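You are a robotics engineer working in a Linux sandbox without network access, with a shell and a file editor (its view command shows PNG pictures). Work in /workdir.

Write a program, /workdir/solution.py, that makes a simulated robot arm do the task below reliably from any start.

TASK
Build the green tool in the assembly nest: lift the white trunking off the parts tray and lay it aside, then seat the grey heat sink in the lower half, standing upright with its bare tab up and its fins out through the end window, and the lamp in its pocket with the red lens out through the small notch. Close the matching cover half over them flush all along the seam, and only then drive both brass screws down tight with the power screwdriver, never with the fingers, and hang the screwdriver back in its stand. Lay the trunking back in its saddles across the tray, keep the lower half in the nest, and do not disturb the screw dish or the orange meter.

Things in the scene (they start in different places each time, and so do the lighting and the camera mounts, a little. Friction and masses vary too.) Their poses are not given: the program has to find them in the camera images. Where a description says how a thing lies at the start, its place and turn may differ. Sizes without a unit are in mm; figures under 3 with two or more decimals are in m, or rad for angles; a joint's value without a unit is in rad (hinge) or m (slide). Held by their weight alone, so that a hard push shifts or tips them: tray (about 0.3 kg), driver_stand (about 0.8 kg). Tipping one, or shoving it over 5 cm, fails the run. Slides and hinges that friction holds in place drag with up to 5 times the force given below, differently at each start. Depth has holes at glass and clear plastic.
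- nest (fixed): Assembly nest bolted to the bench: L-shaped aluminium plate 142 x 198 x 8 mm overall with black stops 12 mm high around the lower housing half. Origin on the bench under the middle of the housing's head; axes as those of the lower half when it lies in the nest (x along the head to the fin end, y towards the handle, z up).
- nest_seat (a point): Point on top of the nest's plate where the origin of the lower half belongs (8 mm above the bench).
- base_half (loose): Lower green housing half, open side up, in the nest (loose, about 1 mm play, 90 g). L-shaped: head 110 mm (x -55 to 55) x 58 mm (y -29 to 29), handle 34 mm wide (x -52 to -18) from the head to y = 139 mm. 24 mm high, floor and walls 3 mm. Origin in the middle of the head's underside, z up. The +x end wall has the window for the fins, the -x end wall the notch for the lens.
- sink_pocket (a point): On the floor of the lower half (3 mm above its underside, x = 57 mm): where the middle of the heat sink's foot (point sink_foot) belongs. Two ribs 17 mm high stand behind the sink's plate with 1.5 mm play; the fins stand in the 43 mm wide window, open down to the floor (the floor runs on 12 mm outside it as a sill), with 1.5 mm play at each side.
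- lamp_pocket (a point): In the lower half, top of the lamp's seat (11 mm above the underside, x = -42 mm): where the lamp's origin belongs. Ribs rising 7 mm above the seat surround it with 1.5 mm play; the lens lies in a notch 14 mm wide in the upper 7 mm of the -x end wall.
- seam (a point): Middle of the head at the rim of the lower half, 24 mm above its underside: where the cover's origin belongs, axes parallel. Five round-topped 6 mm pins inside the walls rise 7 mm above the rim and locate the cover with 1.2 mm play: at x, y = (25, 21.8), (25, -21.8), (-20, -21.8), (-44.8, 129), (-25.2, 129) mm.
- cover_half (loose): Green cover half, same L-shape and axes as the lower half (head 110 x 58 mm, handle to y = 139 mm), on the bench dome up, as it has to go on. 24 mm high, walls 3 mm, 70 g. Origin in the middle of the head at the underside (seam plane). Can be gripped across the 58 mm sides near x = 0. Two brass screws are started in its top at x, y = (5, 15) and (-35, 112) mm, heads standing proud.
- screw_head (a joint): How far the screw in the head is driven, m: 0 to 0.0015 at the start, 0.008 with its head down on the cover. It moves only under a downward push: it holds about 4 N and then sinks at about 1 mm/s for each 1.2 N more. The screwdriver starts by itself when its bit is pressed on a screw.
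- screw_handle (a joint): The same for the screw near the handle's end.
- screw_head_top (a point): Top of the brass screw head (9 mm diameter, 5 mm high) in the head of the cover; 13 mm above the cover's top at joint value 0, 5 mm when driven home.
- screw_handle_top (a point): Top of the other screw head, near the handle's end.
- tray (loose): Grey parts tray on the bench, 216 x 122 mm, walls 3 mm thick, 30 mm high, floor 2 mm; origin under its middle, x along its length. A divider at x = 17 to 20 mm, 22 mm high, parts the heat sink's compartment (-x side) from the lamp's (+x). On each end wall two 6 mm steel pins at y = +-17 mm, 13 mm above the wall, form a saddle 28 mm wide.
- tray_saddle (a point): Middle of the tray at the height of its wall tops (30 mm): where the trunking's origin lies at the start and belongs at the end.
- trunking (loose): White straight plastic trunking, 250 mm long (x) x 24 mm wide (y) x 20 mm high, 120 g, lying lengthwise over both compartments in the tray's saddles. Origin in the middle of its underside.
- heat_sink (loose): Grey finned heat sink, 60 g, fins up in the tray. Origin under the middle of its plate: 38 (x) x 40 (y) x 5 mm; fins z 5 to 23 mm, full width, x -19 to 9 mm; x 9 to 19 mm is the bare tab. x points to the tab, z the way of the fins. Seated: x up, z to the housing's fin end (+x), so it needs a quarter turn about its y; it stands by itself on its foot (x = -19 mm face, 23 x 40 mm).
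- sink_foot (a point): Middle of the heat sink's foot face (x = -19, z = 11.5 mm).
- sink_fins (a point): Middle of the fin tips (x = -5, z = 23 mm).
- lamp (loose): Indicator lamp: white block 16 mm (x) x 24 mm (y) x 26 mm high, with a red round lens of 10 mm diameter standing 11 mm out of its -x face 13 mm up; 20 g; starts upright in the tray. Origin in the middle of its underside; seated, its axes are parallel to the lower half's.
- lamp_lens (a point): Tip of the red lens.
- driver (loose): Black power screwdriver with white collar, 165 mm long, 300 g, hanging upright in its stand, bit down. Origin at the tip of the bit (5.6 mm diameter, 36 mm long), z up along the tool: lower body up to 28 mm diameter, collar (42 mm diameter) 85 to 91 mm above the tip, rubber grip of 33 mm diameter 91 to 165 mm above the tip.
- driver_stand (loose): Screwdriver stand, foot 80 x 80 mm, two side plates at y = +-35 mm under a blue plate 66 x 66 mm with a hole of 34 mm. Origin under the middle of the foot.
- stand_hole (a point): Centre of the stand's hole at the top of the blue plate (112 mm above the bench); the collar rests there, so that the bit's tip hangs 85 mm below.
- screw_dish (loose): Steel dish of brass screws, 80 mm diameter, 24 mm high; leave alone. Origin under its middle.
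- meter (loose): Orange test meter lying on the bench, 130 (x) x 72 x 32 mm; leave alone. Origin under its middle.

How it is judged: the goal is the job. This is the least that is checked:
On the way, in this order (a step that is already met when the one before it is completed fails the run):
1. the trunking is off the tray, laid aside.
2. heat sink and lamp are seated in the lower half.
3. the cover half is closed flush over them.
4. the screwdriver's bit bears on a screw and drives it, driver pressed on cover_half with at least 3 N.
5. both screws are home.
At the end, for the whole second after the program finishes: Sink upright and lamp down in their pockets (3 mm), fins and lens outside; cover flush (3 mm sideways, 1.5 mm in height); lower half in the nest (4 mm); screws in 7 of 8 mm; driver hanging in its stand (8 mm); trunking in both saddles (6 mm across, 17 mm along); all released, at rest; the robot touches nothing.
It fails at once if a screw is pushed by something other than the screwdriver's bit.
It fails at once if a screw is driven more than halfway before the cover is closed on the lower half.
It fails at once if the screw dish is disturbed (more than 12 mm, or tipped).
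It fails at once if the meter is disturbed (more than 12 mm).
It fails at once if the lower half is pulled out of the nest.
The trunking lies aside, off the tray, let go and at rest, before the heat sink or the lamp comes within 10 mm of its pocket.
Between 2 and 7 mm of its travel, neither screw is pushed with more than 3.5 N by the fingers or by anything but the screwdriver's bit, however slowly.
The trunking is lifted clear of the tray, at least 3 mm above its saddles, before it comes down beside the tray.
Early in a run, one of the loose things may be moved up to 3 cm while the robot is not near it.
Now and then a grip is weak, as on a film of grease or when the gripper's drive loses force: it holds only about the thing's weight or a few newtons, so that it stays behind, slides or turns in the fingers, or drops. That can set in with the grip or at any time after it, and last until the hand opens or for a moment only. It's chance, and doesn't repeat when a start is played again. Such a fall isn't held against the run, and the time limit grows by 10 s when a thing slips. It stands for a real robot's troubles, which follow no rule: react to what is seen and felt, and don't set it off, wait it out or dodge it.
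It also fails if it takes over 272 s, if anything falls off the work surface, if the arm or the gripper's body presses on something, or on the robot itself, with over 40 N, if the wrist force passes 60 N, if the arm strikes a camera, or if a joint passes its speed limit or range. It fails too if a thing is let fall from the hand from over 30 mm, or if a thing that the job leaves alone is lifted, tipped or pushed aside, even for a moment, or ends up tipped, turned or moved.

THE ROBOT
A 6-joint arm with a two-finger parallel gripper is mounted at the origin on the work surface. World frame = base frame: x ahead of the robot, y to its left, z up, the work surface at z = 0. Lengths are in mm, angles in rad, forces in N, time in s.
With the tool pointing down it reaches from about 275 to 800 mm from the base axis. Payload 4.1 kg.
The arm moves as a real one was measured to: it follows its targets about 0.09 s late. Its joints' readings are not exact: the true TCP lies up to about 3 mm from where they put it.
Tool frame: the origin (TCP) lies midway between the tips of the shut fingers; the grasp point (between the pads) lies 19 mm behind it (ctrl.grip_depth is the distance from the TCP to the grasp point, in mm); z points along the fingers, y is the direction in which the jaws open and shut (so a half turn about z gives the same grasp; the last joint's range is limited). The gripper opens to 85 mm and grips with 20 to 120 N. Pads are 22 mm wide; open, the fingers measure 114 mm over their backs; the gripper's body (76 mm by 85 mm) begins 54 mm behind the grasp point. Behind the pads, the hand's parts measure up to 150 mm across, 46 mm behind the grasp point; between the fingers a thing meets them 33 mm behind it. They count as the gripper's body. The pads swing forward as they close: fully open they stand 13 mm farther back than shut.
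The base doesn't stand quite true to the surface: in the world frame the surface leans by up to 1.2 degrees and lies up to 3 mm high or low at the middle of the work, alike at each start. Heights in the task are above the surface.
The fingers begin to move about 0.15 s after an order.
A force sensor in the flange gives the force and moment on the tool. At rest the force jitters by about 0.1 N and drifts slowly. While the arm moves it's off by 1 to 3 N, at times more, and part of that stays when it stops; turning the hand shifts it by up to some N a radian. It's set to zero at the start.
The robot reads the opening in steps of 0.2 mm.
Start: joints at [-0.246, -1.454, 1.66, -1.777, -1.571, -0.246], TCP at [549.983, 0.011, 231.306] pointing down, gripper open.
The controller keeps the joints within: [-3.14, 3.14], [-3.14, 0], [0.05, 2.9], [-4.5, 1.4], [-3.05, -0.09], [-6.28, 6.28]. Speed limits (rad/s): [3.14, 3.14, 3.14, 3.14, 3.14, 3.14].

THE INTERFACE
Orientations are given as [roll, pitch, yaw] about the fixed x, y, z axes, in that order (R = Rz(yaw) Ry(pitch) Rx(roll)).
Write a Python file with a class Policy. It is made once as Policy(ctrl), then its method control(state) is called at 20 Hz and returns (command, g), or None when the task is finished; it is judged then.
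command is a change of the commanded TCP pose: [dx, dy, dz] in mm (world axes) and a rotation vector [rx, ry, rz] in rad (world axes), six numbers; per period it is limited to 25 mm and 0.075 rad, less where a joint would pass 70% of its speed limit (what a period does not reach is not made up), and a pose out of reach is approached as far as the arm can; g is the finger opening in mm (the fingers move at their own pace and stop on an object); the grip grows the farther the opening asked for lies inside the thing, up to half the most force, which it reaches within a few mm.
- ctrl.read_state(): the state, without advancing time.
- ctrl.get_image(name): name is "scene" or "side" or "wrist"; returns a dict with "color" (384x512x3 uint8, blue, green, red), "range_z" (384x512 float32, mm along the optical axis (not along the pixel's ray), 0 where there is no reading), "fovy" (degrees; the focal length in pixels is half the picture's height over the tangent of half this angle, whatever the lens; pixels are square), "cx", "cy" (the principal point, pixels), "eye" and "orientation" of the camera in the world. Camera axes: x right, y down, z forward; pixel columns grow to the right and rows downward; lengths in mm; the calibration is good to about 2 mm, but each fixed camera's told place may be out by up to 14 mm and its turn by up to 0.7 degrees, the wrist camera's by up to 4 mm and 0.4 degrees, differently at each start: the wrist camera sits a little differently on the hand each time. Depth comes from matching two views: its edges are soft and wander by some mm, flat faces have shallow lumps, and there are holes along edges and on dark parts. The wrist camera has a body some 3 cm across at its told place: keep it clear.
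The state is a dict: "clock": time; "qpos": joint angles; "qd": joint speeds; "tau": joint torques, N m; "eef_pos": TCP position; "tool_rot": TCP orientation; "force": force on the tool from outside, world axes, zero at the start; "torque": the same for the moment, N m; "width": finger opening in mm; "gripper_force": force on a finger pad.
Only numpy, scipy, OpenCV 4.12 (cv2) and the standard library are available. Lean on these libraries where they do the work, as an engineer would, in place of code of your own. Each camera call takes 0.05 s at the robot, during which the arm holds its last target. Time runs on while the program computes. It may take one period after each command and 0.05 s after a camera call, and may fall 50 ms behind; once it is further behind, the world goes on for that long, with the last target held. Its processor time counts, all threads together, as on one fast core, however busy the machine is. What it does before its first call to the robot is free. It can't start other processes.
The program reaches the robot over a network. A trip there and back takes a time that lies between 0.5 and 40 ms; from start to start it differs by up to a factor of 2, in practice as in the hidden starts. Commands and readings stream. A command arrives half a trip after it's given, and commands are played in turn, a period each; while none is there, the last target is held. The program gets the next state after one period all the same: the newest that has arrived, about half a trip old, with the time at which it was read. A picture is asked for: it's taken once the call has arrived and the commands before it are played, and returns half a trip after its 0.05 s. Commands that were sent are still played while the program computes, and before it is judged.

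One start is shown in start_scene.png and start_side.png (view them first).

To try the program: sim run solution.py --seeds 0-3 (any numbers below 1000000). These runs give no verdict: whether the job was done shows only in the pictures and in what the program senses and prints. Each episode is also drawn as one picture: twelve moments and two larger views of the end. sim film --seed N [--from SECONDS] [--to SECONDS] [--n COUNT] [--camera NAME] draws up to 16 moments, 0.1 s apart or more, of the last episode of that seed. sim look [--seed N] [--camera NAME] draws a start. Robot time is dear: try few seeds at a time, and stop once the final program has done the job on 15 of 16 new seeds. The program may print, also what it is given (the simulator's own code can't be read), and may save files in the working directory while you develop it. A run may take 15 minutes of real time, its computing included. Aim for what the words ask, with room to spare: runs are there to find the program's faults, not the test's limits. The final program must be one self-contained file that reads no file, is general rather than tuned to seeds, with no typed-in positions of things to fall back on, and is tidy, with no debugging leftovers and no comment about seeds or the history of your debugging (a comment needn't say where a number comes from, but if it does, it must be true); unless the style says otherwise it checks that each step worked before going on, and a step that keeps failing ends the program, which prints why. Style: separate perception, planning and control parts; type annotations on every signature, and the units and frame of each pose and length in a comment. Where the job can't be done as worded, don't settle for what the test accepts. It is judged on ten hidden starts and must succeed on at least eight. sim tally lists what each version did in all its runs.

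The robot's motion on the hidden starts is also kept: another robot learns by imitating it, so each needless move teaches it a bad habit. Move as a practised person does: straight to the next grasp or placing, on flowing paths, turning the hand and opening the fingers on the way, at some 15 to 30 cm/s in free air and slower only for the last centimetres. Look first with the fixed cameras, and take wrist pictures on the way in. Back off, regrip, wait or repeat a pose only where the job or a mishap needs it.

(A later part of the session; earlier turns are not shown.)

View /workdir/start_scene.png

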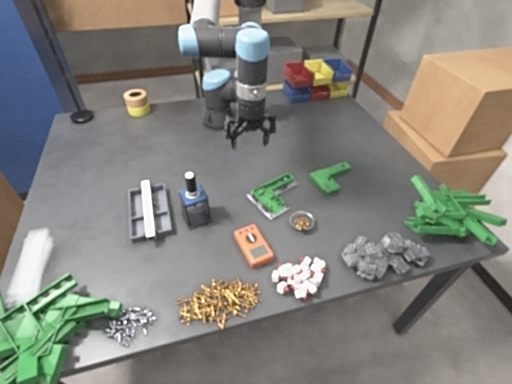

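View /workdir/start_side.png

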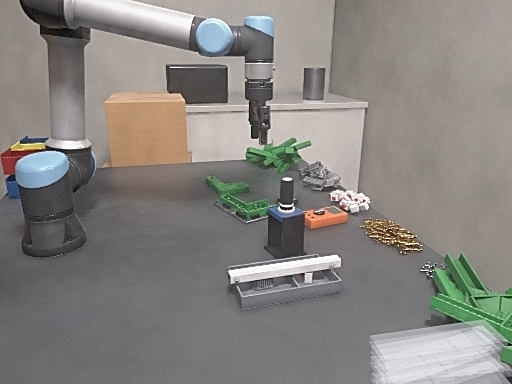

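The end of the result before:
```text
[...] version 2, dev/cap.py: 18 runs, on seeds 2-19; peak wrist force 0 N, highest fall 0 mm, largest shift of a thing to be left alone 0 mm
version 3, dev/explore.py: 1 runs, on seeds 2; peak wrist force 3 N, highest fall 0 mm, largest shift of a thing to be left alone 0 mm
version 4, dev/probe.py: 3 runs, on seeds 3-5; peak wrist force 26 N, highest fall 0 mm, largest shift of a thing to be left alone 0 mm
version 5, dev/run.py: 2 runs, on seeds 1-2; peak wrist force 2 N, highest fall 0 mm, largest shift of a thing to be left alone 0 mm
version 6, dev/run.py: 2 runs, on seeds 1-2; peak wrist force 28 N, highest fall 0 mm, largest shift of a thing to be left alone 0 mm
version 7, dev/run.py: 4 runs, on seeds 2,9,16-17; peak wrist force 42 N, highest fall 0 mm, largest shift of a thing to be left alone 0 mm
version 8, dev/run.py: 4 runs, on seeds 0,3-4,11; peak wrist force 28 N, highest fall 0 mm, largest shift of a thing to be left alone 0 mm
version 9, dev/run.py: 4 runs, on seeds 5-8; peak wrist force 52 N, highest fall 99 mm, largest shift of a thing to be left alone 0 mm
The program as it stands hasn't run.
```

```bash
cd /workdir && sed -n 90,262p src/b_perc.py
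```

```bash
cd /workdir && ls -la data pics dev | head -100; cat data/last.txt
```

```text
    ray_y = view.ray_y[window] + DITHER[1][window] / view.focal
    rays = [eye[k, 0] * ray_x + eye[k, 1] * ray_y + eye[k, 2] for k in range(3)]
    depth = np.full(ray_x.shape, np.inf, np.float32)
    solids = np.array(shape, np.float32)
    corners = (view.pixels(apply(at, solids[:, CORNERS])) - [window[1].start, window[0].start]) / window[0].step
    firsts = np.maximum(corners.min(1), 0).astype(int)
    lasts = np.maximum(corners.max(1) + 2, 0).astype(int)
    with np.errstate(all="ignore"):
        for solid, (u0, v0), (u1, v1) in zip(solids, firsts, lasts):
            patch = np.s_[v0:v1, u0:u1]
            axis = int(solid[6])
            enter, leave = np.float32(0), np.float32(np.inf)
            for k in range(3) if axis == BOX else (axis,):
                a, b = (solid[k] - eye[k, 3]) / rays[k][patch], (solid[k + 3] - eye[k, 3]) / rays[k][patch]
                enter, leave = np.maximum(enter, np.minimum(a, b)), np.minimum(leave, np.maximum(a, b))
            if axis != BOX:
                i, j = (axis + 1) % 3, (axis + 2) % 3
                offset = eye[:3, 3] - (solid[:3] + solid[3:6]) / 2
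                a = rays[i][patch] ** 2 + rays[j][patch] ** 2
                b = offset[i] * rays[i][patch] + offset[j] * rays[j][patch]
                root = np.sqrt(b * b - a * (offset[i] ** 2 + offset[j] ** 2 - (solid[i + 3] - solid[i]) ** 2 / 4))
                enter, leave = np.maximum(enter, (-b - root) / a), np.minimum(leave, (root - b) / a)
            np.minimum(depth[patch], np.where(enter < leave, enter, np.inf), out=depth[patch])
    return depth


@dataclass
class Fit:
    pose: Pose
    match: float  # share of the visible pixels, on and around the shape, whose depth agrees
    seen: float   # share of the shape's pixels that nothing hides

    @property
    def good(self) -> bool:
        return self.match > 0.75 and self.seen > 0.25


COARSE_TO_FINE = (6, 6, 4, 3, 2, 2, 2, 2)  # pixels of blur, one per iteration
FINE = (3, 2, 2, 2, 2)


def edge_clues(view: View, shape: Shape, at: Pose) -> tuple[Array, Array, Array, Array]:
    """Match a shape's visible edges to colour edges within two pixels.

    Returns points (mm), the direction in which each should move, how far (mm), and its weight.
    """
    points, directions = creases(shape)
    points, directions = apply(at, points), directions @ at[:3, :3].T
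    pixels = view.pixels(points)
    column, row = np.clip(np.round(pixels).astype(int), 0, np.array(view.depth.shape[::-1]) - 1).T
    depth = apply(inv(view.eye), points)[:, 2]
    normals = np.cross(points - view.eye[:3, 3], directions)
    normals /= np.linalg.norm(normals, axis=1, keepdims=True)
    along = view.pixels(points + directions) - pixels
    across = along[:, ::-1] * [1, -1] / np.maximum(np.linalg.norm(along, axis=1, keepdims=True), 1e-6)
    gain = ((view.pixels(points + normals) - pixels) * across).sum(1)  # pixels per mm
    shown = (np.abs(view.nearest[row, column] - depth) < 6) & view.shows(points)
    if not shown.any():
        return points[shown], normals[shown], gain[shown], gain[shown]

    offsets = np.arange(-3.5, 3.6, 0.5)  # pixels
    probes = (pixels[shown, None] + offsets[:, None] * across[shown, None]).astype(np.float32)
    profile = cv2.remap(view.colour, probes, None, cv2.INTER_LINEAR).astype(np.float32)
    contrast = np.linalg.norm(profile[:, 4:] - profile[:, :-4], axis=2)
    peak = 1 + np.argmax(contrast[:, 1:-1], 1)
    before, top, after = (contrast[np.arange(len(peak)), peak + k] for k in (-1, 0, 1))
    offset = offsets[peak + 2] + 0.25 * (after - before) / np.maximum(2 * top - before - after, 1)
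    weight = (top > np.maximum(before, after)) * top ** 2 / (top ** 2 + 30 ** 2) / (1 + offset ** 2)
    return points[shown], normals[shown], offset / gain[shown], weight * gain[shown] ** 2


def refine(view: View, shape: Shape, start: Pose, free: Sequence[int] = FLAT, axes: Pose | None = None,
           floor: float | None = None, blurs: Sequence[float] = COARSE_TO_FINE, crisp: bool = True) -> Fit:
    """Move a shape until it matches the view's depth, and at last its colour edges (robust Gauss-Newton).

    free names the coordinates that may change, along the bench's axes or those of the pose axes.
    floor is the height (mm, above the start pose's origin) of a level surface under the shape.
    crisp says that the shape's edges are sharp, so that they can be trusted in the colour picture.
    """
    relief = 24.0  # mm; deeper steps at the outline all count as this deep
    corners = view.pixels(apply(start, np.array(shape)[:, CORNERS].reshape(-1, 3)))
    u0, v0 = np.clip(corners.min(0) - 16, 0, view.depth.shape[::-1]).astype(int)
    u1, v1 = np.clip(corners.max(0) + 16, 0, view.depth.shape[::-1]).astype(int)
    if min(u1 - u0, v1 - v0) < 24:
        return Fit(start, 0.0, 0.0)
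    stride = 1 if (u1 - u0) * (v1 - v0) < 30000 else 2
    window = np.s_[v0:v1:stride, u0:u1:stride]
    depth, ray_x, ray_y = view.depth[window], view.ray_x[window], view.ray_y[window]
    frame = np.eye(3) if axes is None else axes[:3, :3]
    sinking = -(view.eye[2, 0] * ray_x + view.eye[2, 1] * ray_y + view.eye[2, 2]).astype(np.float32)
    sample = np.zeros(depth.shape, bool)
    sample[1:-1:2, 1:-1:2] = True
    at, free = start.copy(), np.array(free, int)

    for left, blur in zip(range(len(blurs), 0, -1), blurs):
        sigma = blur / stride
        drawn = render(view, shape, at, window)
        inside = np.isfinite(drawn)
        drawn[~inside] = 1e4
        front = cv2.erode(drawn, np.ones((2 * int(2.5 * sigma + 1) + 1,) * 2, np.uint8))
        if floor is not None:
            drawn = np.minimum(drawn, float(view.eye[2, 3] - at[2, 3] - floor) / np.maximum(sinking, 1e-3))
        limit = front + relief
        hidden = cv2.dilate(((depth < front - 8) & (front < 1e4)).astype(np.uint8), np.ones((3, 3), np.uint8))
        usable = view.known[window] & (front < 1e4) & (hidden == 0)
        pick = usable & sample
        if (pick & inside).sum() < 20:
            return Fit(at, 0.0, 0.0)

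        def smooth(a: Array, b: Array) -> Array:
            """The blurred difference of two depth images (mm) at the picked pixels."""
            difference = np.where(usable, np.minimum(a, limit) - np.minimum(b, limit), 0)
            return cv2.GaussianBlur(difference, (0, 0), sigma)[pick]

        error = smooth(depth, drawn)
        slope_v, slope_u = (smooth(np.roll(drawn, -1, k), np.roll(drawn, 1, k)) / (2 * stride) for k in (0, 1))
        z, x, y = np.where(drawn < limit, drawn, front)[pick], ray_x[pick], ray_y[pick]
        points = apply(view.eye, np.stack([x * z, y * z, z], 1))
        normals = np.stack([-slope_u, -slope_v, slope_u * x + slope_v * y], 1) * (view.focal / z)[:, None]
        normals[:, 2] += smooth(drawn + 1, drawn)
        variance = 0.1 + (slope_u ** 2 + slope_v ** 2) * (0.5 * blur) ** 2 + 0.5 * (blur - 2) ** 2  # mm^2
        clues = [(points, normals @ view.eye[:3, :3].T, error, stride ** 2 / (variance + error ** 2 / 4))]
        if left <= 3 and crisp:
            *edges, weights = edge_clues(view, shape, at)
            clues.append((*edges, 60 * weights))

        points, normals, misses, weights = (np.concatenate(column) for column in zip(*clues))
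        jacobian = np.c_[normals @ frame, np.cross(points - at[:3, 3], normals) @ frame][:, free]
        damping = np.diag(np.array([1, 1, 1, 1e3, 1e3, 1e3])[free])
        step = np.zeros(6)
        step[free] = np.linalg.solve(jacobian.T * weights @ jacobian + damping, jacobian.T * weights @ misses)
        at = rigid(Rotation.from_rotvec(frame @ step[3:]) * Rotation.from_matrix(at[:3, :3]),
                   at[:3, 3] + frame @ step[:3])

    agrees = np.abs(error) < 1.5 + 1.2 * np.hypot(slope_u, slope_v)
    return Fit(at, float(agrees[inside[pick]].mean()), float((usable & inside).sum() / inside.sum()))


def height_map(points: Array, corner: Array, size: Sequence[int], cell: float) -> Array:
    """Highest point (mm) in each cell (mm) of a grid that begins at corner (mm); -inf if none."""
    index = np.floor((points[:, :2] - corner) / cell).astype(np.intp)
    within = (index[:, 0] >= 0) & (index[:, 0] < size[0]) & (index[:, 1] >= 0) & (index[:, 1] < size[1])
    top = np.full(size[0] * size[1], -np.inf, np.float32)
    np.maximum.at(top, index[within, 0] * size[1] + index[within, 1], points[within, 2].astype(np.float32))
    return top.reshape(size)


def stencil(shape: Shape, rest: Pose, cell: float) -> tuple[Array, Array]:
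    """Sample places (mm) on and around a resting shape, with the height (mm) seen there from above."""
    points = apply(rest, skin(shape, cell * 0.7))
    corner = points[:, :2].min(0) - 4 * cell
    top = height_map(points, corner, (np.ptp(points[:, :2], axis=0) / cell + 9).astype(int), cell)
    away = cv2.distanceTransform(np.isinf(top).astype(np.uint8), cv2.DIST_L2, 3)
    cells = np.argwhere((away == 0) | ((away > 1.5) & (away < 3.5)))
    heights = np.maximum(top[tuple(cells.T)], 0)
    _, level, counts = np.unique(np.round(heights / 4), return_inverse=True, return_counts=True)
    weights = counts[level] ** -0.5  # thin walls and small features get more than their share
    chosen = np.random.default_rng(0).choice(len(cells), min(150, len(cells)), False, weights / weights.sum())
    return (cells[chosen] + 0.5) * cell + corner, heights[chosen]


def search(points: Array, shape: Shape, rest: Pose, near: Array, radius: float, yaws: Array,
           cell: float, tolerance: float = 4.5) -> tuple[Pose, float]:
    """Best place and turn on the bench for a shape lying as in rest, and its score (at most 1).

    Looks within radius (mm) of near (mm) in a height map of the points (mm), whose cell
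    and height tolerance are in mm.
    """
    places, heights = stencil(shape, rest, cell)
    tall = np.flatnonzero(heights >= np.percentile(heights, 75))
    anchor = tall[np.argmin(np.linalg.norm(places[tall], axis=1))]
    lead = float(np.linalg.norm(places[anchor]))
    half = int((radius + 2 * lead + np.linalg.norm(places, axis=1).max()) / cell) + 3
```

```text
data:
total 653392
drwxr-xr-x 2 agent agent     4096 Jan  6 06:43 .
drwxr-xr-x 6 agent agent     4096 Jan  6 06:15 ..
-rw-r--r-- 1 agent agent     3401 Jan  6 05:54 caplog.txt
-rw-r--r-- 1 agent agent 34825817 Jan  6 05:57 explore.pkl
-rw-r--r-- 1 agent agent    11221 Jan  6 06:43 last.txt
-rw-r--r-- 1 agent agent 37107272 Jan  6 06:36 r0.pkl
-rw-r--r-- 1 agent agent 31265906 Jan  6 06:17 r1.pkl
-rw-r--r-- 1 agent agent 45571844 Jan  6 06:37 r11.pkl
-rw-r--r-- 1 agent agent 48231804 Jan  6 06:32 r16.pkl
-rw-r--r-- 1 agent agent 44023246 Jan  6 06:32 r17.pkl
-rw-r--r-- 1 agent agent 31238413 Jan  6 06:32 r2.pkl
-rw-r--r-- 1 agent agent 37003755 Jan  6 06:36 r3.pkl
-rw-r--r-- 1 agent agent 38523072 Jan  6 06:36 r4.pkl
-rw-r--r-- 1 agent agent 36806045 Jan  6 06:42 r5.pkl
-rw-r--r-- 1 agent agent 26885768 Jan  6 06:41 r7.pkl
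-rw-r--r-- 1 agent agent 62276939 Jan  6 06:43 r8.pkl
-rw-r--r-- 1 agent agent 45489047 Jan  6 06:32 r9.pkl
-rw-r--r-- 1 agent agent 67108864 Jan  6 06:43 run_1799217780_30804.pkl
-rw-r--r-- 1 agent agent  4130339 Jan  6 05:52 s0.pkl
-rw-r--r-- 1 agent agent  4130339 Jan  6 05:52 s1.pkl
-rw-r--r-- 1 agent agent  4130339 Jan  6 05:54 s10.pkl
-rw-r--r-- 1 agent agent  4130339 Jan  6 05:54 s11.pkl
-rw-r--r-- 1 agent agent  4130339 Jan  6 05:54 s12.pkl
-rw-r--r-- 1 agent agent  4130339 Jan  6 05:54 s13.pkl
-rw-r--r-- 1 agent agent  4130339 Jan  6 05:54 s14.pkl
-rw-r--r-- 1 agent agent  4130339 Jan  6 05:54 s15.pkl
-rw-r--r-- 1 agent agent  4130339 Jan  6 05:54 s16.pkl
-rw-r--r-- 1 agent agent  4130339 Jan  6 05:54 s17.pkl
-rw-r--r-- 1 agent agent  4130339 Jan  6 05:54 s18.pkl
-rw-r--r-- 1 agent agent  4130339 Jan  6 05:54 s19.pkl
-rw-r--r-- 1 agent agent  4130339 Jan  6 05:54 s2.pkl
-rw-r--r-- 1 agent agent  4130339 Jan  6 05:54 s3.pkl
-rw-r--r-- 1 agent agent  4130339 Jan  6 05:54 s4.pkl
-rw-r--r-- 1 agent agent  4130339 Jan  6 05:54 s5.pkl
-rw-r--r-- 1 agent agent  4130339 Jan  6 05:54 s6.pkl
-rw-r--r-- 1 agent agent  4130339 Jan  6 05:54 s7.pkl
-rw-r--r-- 1 agent agent  4130339 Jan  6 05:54 s8.pkl
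-rw-r--r-- 1 agent agent  4130339 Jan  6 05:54 s9.pkl

dev:
total 228
drwxr-xr-x 2 agent agent  4096 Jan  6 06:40 .
drwxr-xr-x 6 agent agent  4096 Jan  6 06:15 ..
-rw-r--r-- 1 agent agent   435 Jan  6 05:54 cap.py
-rw-r--r-- 1 agent agent  6985 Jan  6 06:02 core.py
-rw-r--r-- 1 agent agent   331 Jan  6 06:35 ed.py
-rw-r--r-- 1 agent agent  3418 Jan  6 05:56 explore.py
-rwxr-xr-x 1 agent agent   498 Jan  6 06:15 go.sh
-rw-r--r-- 1 agent agent   771 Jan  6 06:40 inj.py
-rw-r--r-- 1 agent agent   686 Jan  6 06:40 inject.py
-rw-r--r-- 1 agent agent  1180 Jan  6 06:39 lib.py
-rw-r--r-- 1 agent agent  3370 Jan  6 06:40 logger.py
-rw-r--r-- 1 agent agent 28705 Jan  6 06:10 probe.py
-rw-r--r-- 1 agent agent 98228 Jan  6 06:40 run.py
-rw-r--r-- 1 agent agent  1281 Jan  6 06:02 t1.py
-rw-r--r-- 1 agent agent  1233 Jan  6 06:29 t2.py
-rw-r--r-- 1 agent agent  1718 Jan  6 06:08 t3.py
-rw-r--r-- 1 agent agent  1040 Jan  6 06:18 t4.py
-rw-r--r-- 1 agent agent  1755 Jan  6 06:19 t5.py
-rw-r--r-- 1 agent agent  1913 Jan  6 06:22 t6.py
-rw-r--r-- 1 agent agent   559 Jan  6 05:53 util.py
-rw-r--r-- 1 agent agent   274 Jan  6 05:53 v1.py
-rw-r--r-- 1 agent agent   757 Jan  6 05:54 v2.py
-rw-r--r-- 1 agent agent   342 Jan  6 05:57 v3.py
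-rw-r--r-- 1 agent agent  1377 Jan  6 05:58 v4.py
-rw-r--r-- 1 agent agent  1112 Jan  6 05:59 v5.py
-rw-r--r-- 1 agent agent     2 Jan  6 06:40 verbose

pics:
total 38608
drwxr-xr-x 2 agent agent    4096 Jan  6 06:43 .
drwxr-xr-x 6 agent agent    4096 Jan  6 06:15 ..
-rw-r--r-- 1 agent agent 1942058 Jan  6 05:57 film_21_2.png
-rw-r--r-- 1 agent agent 1615671 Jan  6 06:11 film_24_3.png
-rw-r--r-- 1 agent agent 1558799 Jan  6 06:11 film_24_4.png
-rw-r--r-- 1 agent agent 1568999 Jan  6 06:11 film_24_5.png
-rw-r--r-- 1 agent agent 1504067 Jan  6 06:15 film_26_1.png
-rw-r--r-- 1 agent agent 1549380 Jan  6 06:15 film_26_2.png
-rw-r--r-- 1 agent agent 1935904 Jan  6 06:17 film_28_1.png
-rw-r--r-- 1 agent agent 1822090 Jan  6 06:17 film_28_2.png
-rw-r--r-- 1 agent agent 1952078 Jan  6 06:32 film_32_16.png
-rw-r--r-- 1 agent agent 1976032 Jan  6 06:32 film_32_17.png
-rw-r--r-- 1 agent agent 1948351 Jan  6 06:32 film_32_2.png
-rw-r--r-- 1 agent agent 1995642 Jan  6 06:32 film_32_9.png
-rw-r--r-- 1 agent agent 1933491 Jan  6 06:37 film_36_0.png
-rw-r--r-- 1 agent agent 1929733 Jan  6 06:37 film_36_11.png
-rw-r--r-- 1 agent agent 1937582 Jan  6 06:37 film_36_3.png
-rw-r--r-- 1 agent agent 1942181 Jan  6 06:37 film_36_4.png
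-rw-r--r-- 1 agent agent 2006906 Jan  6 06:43 film_40_5.png
-rw-r--r-- 1 agent agent 1842417 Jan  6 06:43 film_40_6.png
-rw-r--r-- 1 agent agent 1846932 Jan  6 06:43 film_40_7.png
-rw-r--r-- 1 agent agent 1892337 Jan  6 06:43 film_40_8.png
-rw-r--r-- 1 agent agent  297151 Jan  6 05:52 look_1.png
-rw-r--r-- 1 agent agent  294316 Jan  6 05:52 look_2.png
-rw-r--r-- 1 agent agent  292996 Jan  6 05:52 look_3.png
-rw-r--r-- 1 agent agent  266031 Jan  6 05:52 look_4.png
-rw-r--r-- 1 agent agent 1364945 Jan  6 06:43 part_0_6.png
-rw-r--r-- 1 agent agent  253958 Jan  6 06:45 v.png
seed 5: ran (46.34 s, 5.69 s of it while the program computed)
  peaks (forces smoothed over 0.04 s; joint_speed as a share of its limit): {'wrist_N': 3.59, 'joint_speed': 0.46}
  printed:
          INJECT drop trunking t=5.0 [ 532.46 -470.4    56.77]
          t=5.30 grip force 0.0 width 26.2 trunking
      5.5 s  mishap: the trunking slipped out of the fingers
          t=5.50 grip force 0.0 width 19.0 None
          identify trunking 5959 [ 533.22 -465.32   12.84   91.32    0.06  175.55] 0.82
          RECOGNISE trunking True [ 533.37 -465.09   12.63   90.      0.    175.54]
      6.8 s  done: lay the trunking aside
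          INJECT drop heat sink t=13.6 [574.97 -67.16  96.92]
          t=13.83 grip force 0.0 width 42.0 heat sink
     14.1 s  mishap: the heat sink slipped out of the fingers
          t=14.14 grip force 0.0 width 35.0 None
          identify heat sink 347 [565.03 -12.59   2.15  -1.81 -15.63  84.63] 0.39
          identify heat sink 351 [569.18  33.75   2.65   1.95 -12.72 -96.04] 0.34
          identify heat sink 362 [ 508.08  -12.52   18.04 -179.4    -0.62  126.56] 0.2
          RECOGNISE heat sink False [584.02   5.31  19.26  42.27 -88.86 129.97]
          identify heat sink 580 [572.08 -22.4    0.16  15.54   4.26 -55.18] 0.4
          identify heat sink 10401 [ 644.   -112.08    1.67   -3.45  -14.58  149.  ] 0.08
          RECOGNISE heat sink False [584.02   5.31  19.26  42.27 -88.86 129.97]
          RECOGNISE heat sink False [584.02   5.31  19.26  42.27 -88.86 129.97]
     21.1 s  mishap: the heat sink cannot be found
          identify heat sink 344 [561.56 -14.12   1.39  -4.64 -19.26 122.38] 0.37
          identify heat sink 364 [568.95  32.19   2.18   0.15 -16.01 -96.34] 0.37
          identify heat sink 343 [512.28  -6.47   1.58   5.1  -20.96  75.58] 0.44
          RECOGNISE heat sink False [584.02   5.31  19.26  42.27 -88.86 129.97]
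          identify heat sink 568 [567.55 -13.33   2.83   2.29 -14.72  78.18] 0.41
          identify heat sink 10581 [ 645.12 -111.8     0.68   -4.64  -14.61  155.5 ] 0.11
          RECOGNISE heat sink False [584.02   5.31  19.26  42.27 -88.86 129.97]
          identify heat sink 721 [0. 0. 0. 0. 0. 0.] 0.0
          RECOGNISE heat sink False [584.02   5.31  19.26  42.27 -88.86 129.97]
     29.8 s  mishap: the heat sink cannot be found
          identify heat sink 337 [560.58 -13.43   2.08  -2.3  -15.73 123.1 ] 0.37
          identify heat sink 340 [ 565.35   34.08    2.24    1.33  -15.65 -131.81] 0.38
          identify heat sink 347 [ 509.38  -16.73   -0.09   -4.41    1.36 -106.73] 0.29
          RECOGNISE heat sink False [584.02   5.31  19.26  42.27 -88.86 129.97]
          identify heat sink 580 [564.57 -24.27   0.07  -2.31  17.35 -89.09] 0.38
          identify heat sink 10515 [ 646.2  -107.89    1.3    -4.18  -12.96  157.07] 0.12
          RECOGNISE heat sink False [584.02   5.31  19.26  42.27 -88.86 129.97]
          RECOGNISE heat sink False [584.02   5.31  19.26  42.27 -88.86 129.97]
     39.4 s  mishap: the heat sink cannot be found
          identify heat sink 356 [561.36 -13.84   2.44  -3.01 -13.97 122.15] 0.36
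          identify heat sink 373 [568.45  32.37   2.1   -0.9  -15.74 -94.47] 0.4
          identify heat sink 325 [512.02  -5.98   1.76   4.02 -19.79  78.94] 0.44
          RECOGNISE heat sink False [584.02   5.31  19.26  42.27 -88.86 129.97]
          identify heat sink 567 [566.79 -13.87   2.88   2.75 -14.41  79.87] 0.4
          identify heat sink 10540 [ 646.23 -110.01    1.6    -1.55  -11.09  153.58] 0.1
          RECOGNISE heat sink False [584.02   5.31  19.26  42.27 -88.86 129.97]
     44.5 s  mishap: the heat sink cannot be found
    Stopped: could not seat the heat sink: the heat sink cannot be found.
    LOG /workdir/data/run_1799217725_30806.pkl
seed 6: stopped at 76.09 s: the program stopped with an error, or used up its computing time (76.09 s, 1.38 s of it while the program computed)
  peaks (forces smoothed over 0.04 s; joint_speed as a share of its limit): {'wrist_N': 14.83, 'joint_speed': 0.51}
  printed:
    Traceback (most recent call last):
      File "/workdir/dev/run.py", line 1905, in control
        n = '/workdir/data/run_%d_%d.pkl' % (time.time(), os.getpid()); pickle.dump((s.pics, s.log), open(n, 'wb')); print('LOG', n)
                                                                        ~~~~~~~~~~~^^^^^^^^^^^^^^^^^^^^^^^^^^^^^^^^
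    OSError: [Errno 27] File too large
          INJECT drop trunking t=4.4 [ 449.6  -263.39   67.74]
          t=4.58 grip force 0.0 width 26.0 trunking
      5.1 s  mishap: the trunking slipped out of the fingers
          t=5.09 grip force 0.0 width 19.0 None
          identify trunking 6303 [ 471.44 -379.02   13.13  -88.34   -0.04 -173.32] 0.82
          RECOGNISE trunking True [ 470.12 -378.88   13.39  -90.      0.   -173.34]
      6.3 s  done: lay the trunking aside
          INJECT drop heat sink t=11.9 [ 442.95 -184.67   73.37]
          t=12.06 grip force 0.0 width 41.8 heat sink
     12.3 s  mishap: the heat sink slipped out of the fingers
          t=12.31 grip force 0.0 width 35.0 None
          identify heat sink 1845 [ 501.25 -184.1    20.95   58.05  -88.26   68.75] 0.8
          RECOGNISE heat sink True [ 501.28 -183.76   21.16  126.74  -90.      0.  ]
     20.3 s  done: seat the heat sink
          INJECT drop lamp t=24.1 [515.58 -40.3   92.79]
          t=24.33 grip force 0.0 width 26.2 lamp
     24.6 s  mishap: the lamp slipped out of the fingers
          t=24.58 grip force 0.0 width 19.0 None
          identify lamp 1534 [517.06  19.66  37.47 103.35  -0.98 -18.3 ] 0.71
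          RECOGNISE lamp True [517.06  19.66  37.47 103.35  -0.98 -18.3 ]
          t=36.71 grip force 29.8 width 25.2 lamp
     36.8 s  mishap: the grip on the lamp is weak
          t=37.66 grip force 1.5 width 26.0 None
          t=45.01 grip force 29.4 width 25.2 lamp
     45.1 s  mishap: the grip on the lamp is weak
          t=45.21 grip force 62.4 width 24.0 lamp
          t=53.86 grip force 29.8 width 25.2 lamp
     53.9 s  mishap: the grip on the lamp is weak
          t=54.81 grip force 1.2 width 26.0 None
     76.1 s  mishap: the lamp cannot be brought into a good grip
    Stopped: could not seat the lamp: the lamp cannot be brought into a good grip.
seed 7: ran (27.14 s, 3.92 s of it while the program computed)
  peaks (forces smoothed over 0.04 s; joint_speed as a share of its limit): {'wrist_N': 52.17, 'joint_speed': 0.46}
  printed:
          INJECT drop trunking t=5.4 [445.25 496.76  58.1 ]
          t=5.58 grip force 0.0 width 26.2 trunking
      5.8 s  mishap: the hand ran into something
      5.9 s  mishap: the hand ran into something
      5.9 s  mishap: the trunking slipped out of the fingers
          t=5.93 grip force 3.9 width 19.0 None
          identify trunking 6862 [448.33 515.43  -0.43   0.64  -0.13 177.81] 0.83
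          RECOGNISE trunking True [448.2  515.61  -0.43   0.     0.   177.8 ]
      7.2 s  done: lay the trunking aside
          INJECT drop heat sink t=13.5 [467.78 134.9  190.68]
          t=13.71 grip force 0.1 width 42.2 heat sink
     14.0 s  mishap: the heat sink slipped out of the fingers
          t=13.96 grip force 0.0 width 35.0 None
          identify heat sink 366 [476.55  45.44  -0.04  -5.14  -9.76 -55.11] 0.37
          identify heat sink 371 [445.53  63.91   1.9   -4.52 -18.02  23.4 ] 0.35
          identify heat sink 293 [0. 0. 0. 0. 0. 0.] 0.0
          RECOGNISE heat sink False [483.57  59.97  22.23  36.38 -65.04 112.63]
     15.6 s  mishap: the heat sink cannot be found
          identify heat sink 388 [475.51  45.96  -0.53  -9.66  -5.88 -55.43] 0.31
          identify heat sink 376 [446.62  59.42   1.19   0.52 -20.71 -15.29] 0.41
          identify heat sink 306 [0. 0. 0. 0. 0. 0.] 0.0
          RECOGNISE heat sink False [483.57  59.97  22.23  36.38 -65.04 112.63]
     17.5 s  mishap: the heat sink cannot be found
          identify heat sink 357 [466.79  54.41   1.23  -0.2  -19.28 169.84] 0.36
          identify heat sink 388 [445.41  64.04   2.09  -4.8  -17.2   23.68] 0.35
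          identify heat sink 287 [0. 0. 0. 0. 0. 0.] 0.0
          RECOGNISE heat sink False [483.57  59.97  22.23  36.38 -65.04 112.63]
          RECOGNISE heat sink False [483.57  59.97  22.23  36.38 -65.04 112.63]
     22.5 s  mishap: the heat sink cannot be found
          identify heat sink 370 [0. 0. 0. 0. 0. 0.] 0.0
          identify heat sink 388 [445.76  59.46   1.24   0.89 -20.54 -13.04] 0.4
          identify heat sink 300 [0. 0. 0. 0. 0. 0.] 0.0
          RECOGNISE heat sink False [483.57  59.97  22.23  36.38 -65.04 112.63]
     24.9 s  mishap: the heat sink cannot be found
    Stopped: could not seat the heat sink: the heat sink cannot be found.
    LOG /workdir/data/run_1799217697_30805.pkl
seed 8: ran (87.84 s, 1.71 s of it while the program computed)
  peaks (forces smoothed over 0.04 s; joint_speed as a share of its limit): {'wrist_N': 27.16, 'joint_speed': 0.52}
  printed:
          INJECT drop trunking t=4.6 [ 406.15 -269.14   63.79]
          t=4.83 grip force 0.0 width 26.2 trunking
      5.1 s  mishap: the trunking slipped out of the fingers
          t=5.14 grip force 0.0 width 19.0 None
          identify trunking 6735 [ 415.75 -193.25   19.92 -179.21    0.04  178.67] 0.85
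          RECOGNISE trunking True [ 415.8  -193.27   -0.08   -0.      0.    178.67]
      6.4 s  done: lay the trunking aside
          INJECT drop heat sink t=12.1 [ 437.97 -181.03   87.64]
          t=12.29 grip force 0.0 width 41.8 heat sink
     12.5 s  mishap: the heat sink slipped out of the fingers
          t=12.54 grip force 0.0 width 35.0 None
          identify heat sink 2909 [ 477.4   -95.25   22.94 -179.93   -1.48    4.78] 0.85
          RECOGNISE heat sink True [477.44 -95.23  22.91 180.     0.     4.79]
          t=18.68 grip force 9.1 width 39.8 heat sink
          t=18.77 grip force 66.2 width 38.3 heat sink
          t=23.41 grip force 17.4 width 39.4 heat sink
     23.5 s  mishap: the grip on the heat sink is weak
          t=24.56 grip force 8.6 width 39.8 None
     30.9 s  done: seat the heat sink
          INJECT drop lamp t=35.9 [469.68  10.04  64.95]
          t=36.14 grip force 0.0 width 26.0 lamp
          t=36.34 grip force 39.7 width 22.3 lamp
     37.6 s  mishap: the lamp has turned in the fingers
     46.0 s  done: seat the lamp
          INJECT drop cover t=50.5 [448.3  247.77  76.25]
          t=50.74 grip force 0.0 width 60.2 cover
     51.0 s  mishap: the cover slipped out of the fingers
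          t=50.99 grip force 0.0 width 53.0 None
          identify cover 191 [0. 0. 0. 0. 0. 0.] 0.0
          identify cover 11886 [ 463.47  222.46    4.65   -0.39   -4.14 -102.89] 0.83
          RECOGNISE cover True [ 463.47  222.46    4.65   -0.39   -4.14 -102.89]
     62.4 s  done: close the cover
     78.0 s  done: drive the screws and hang the screwdriver
     86.1 s  done: lay the trunking back
    LOG /workdir/data/run_1799217794_30810.pkl
seed 5 drawn, picture: /workdir/pics/film_40_5.png
seed 6 drawn, picture: /workdir/pics/film_40_6.png
seed 7 drawn, picture: /workdir/pics/film_40_7.png
seed 8 drawn, picture: /workdir/pics/film_40_8.png
4 run
```

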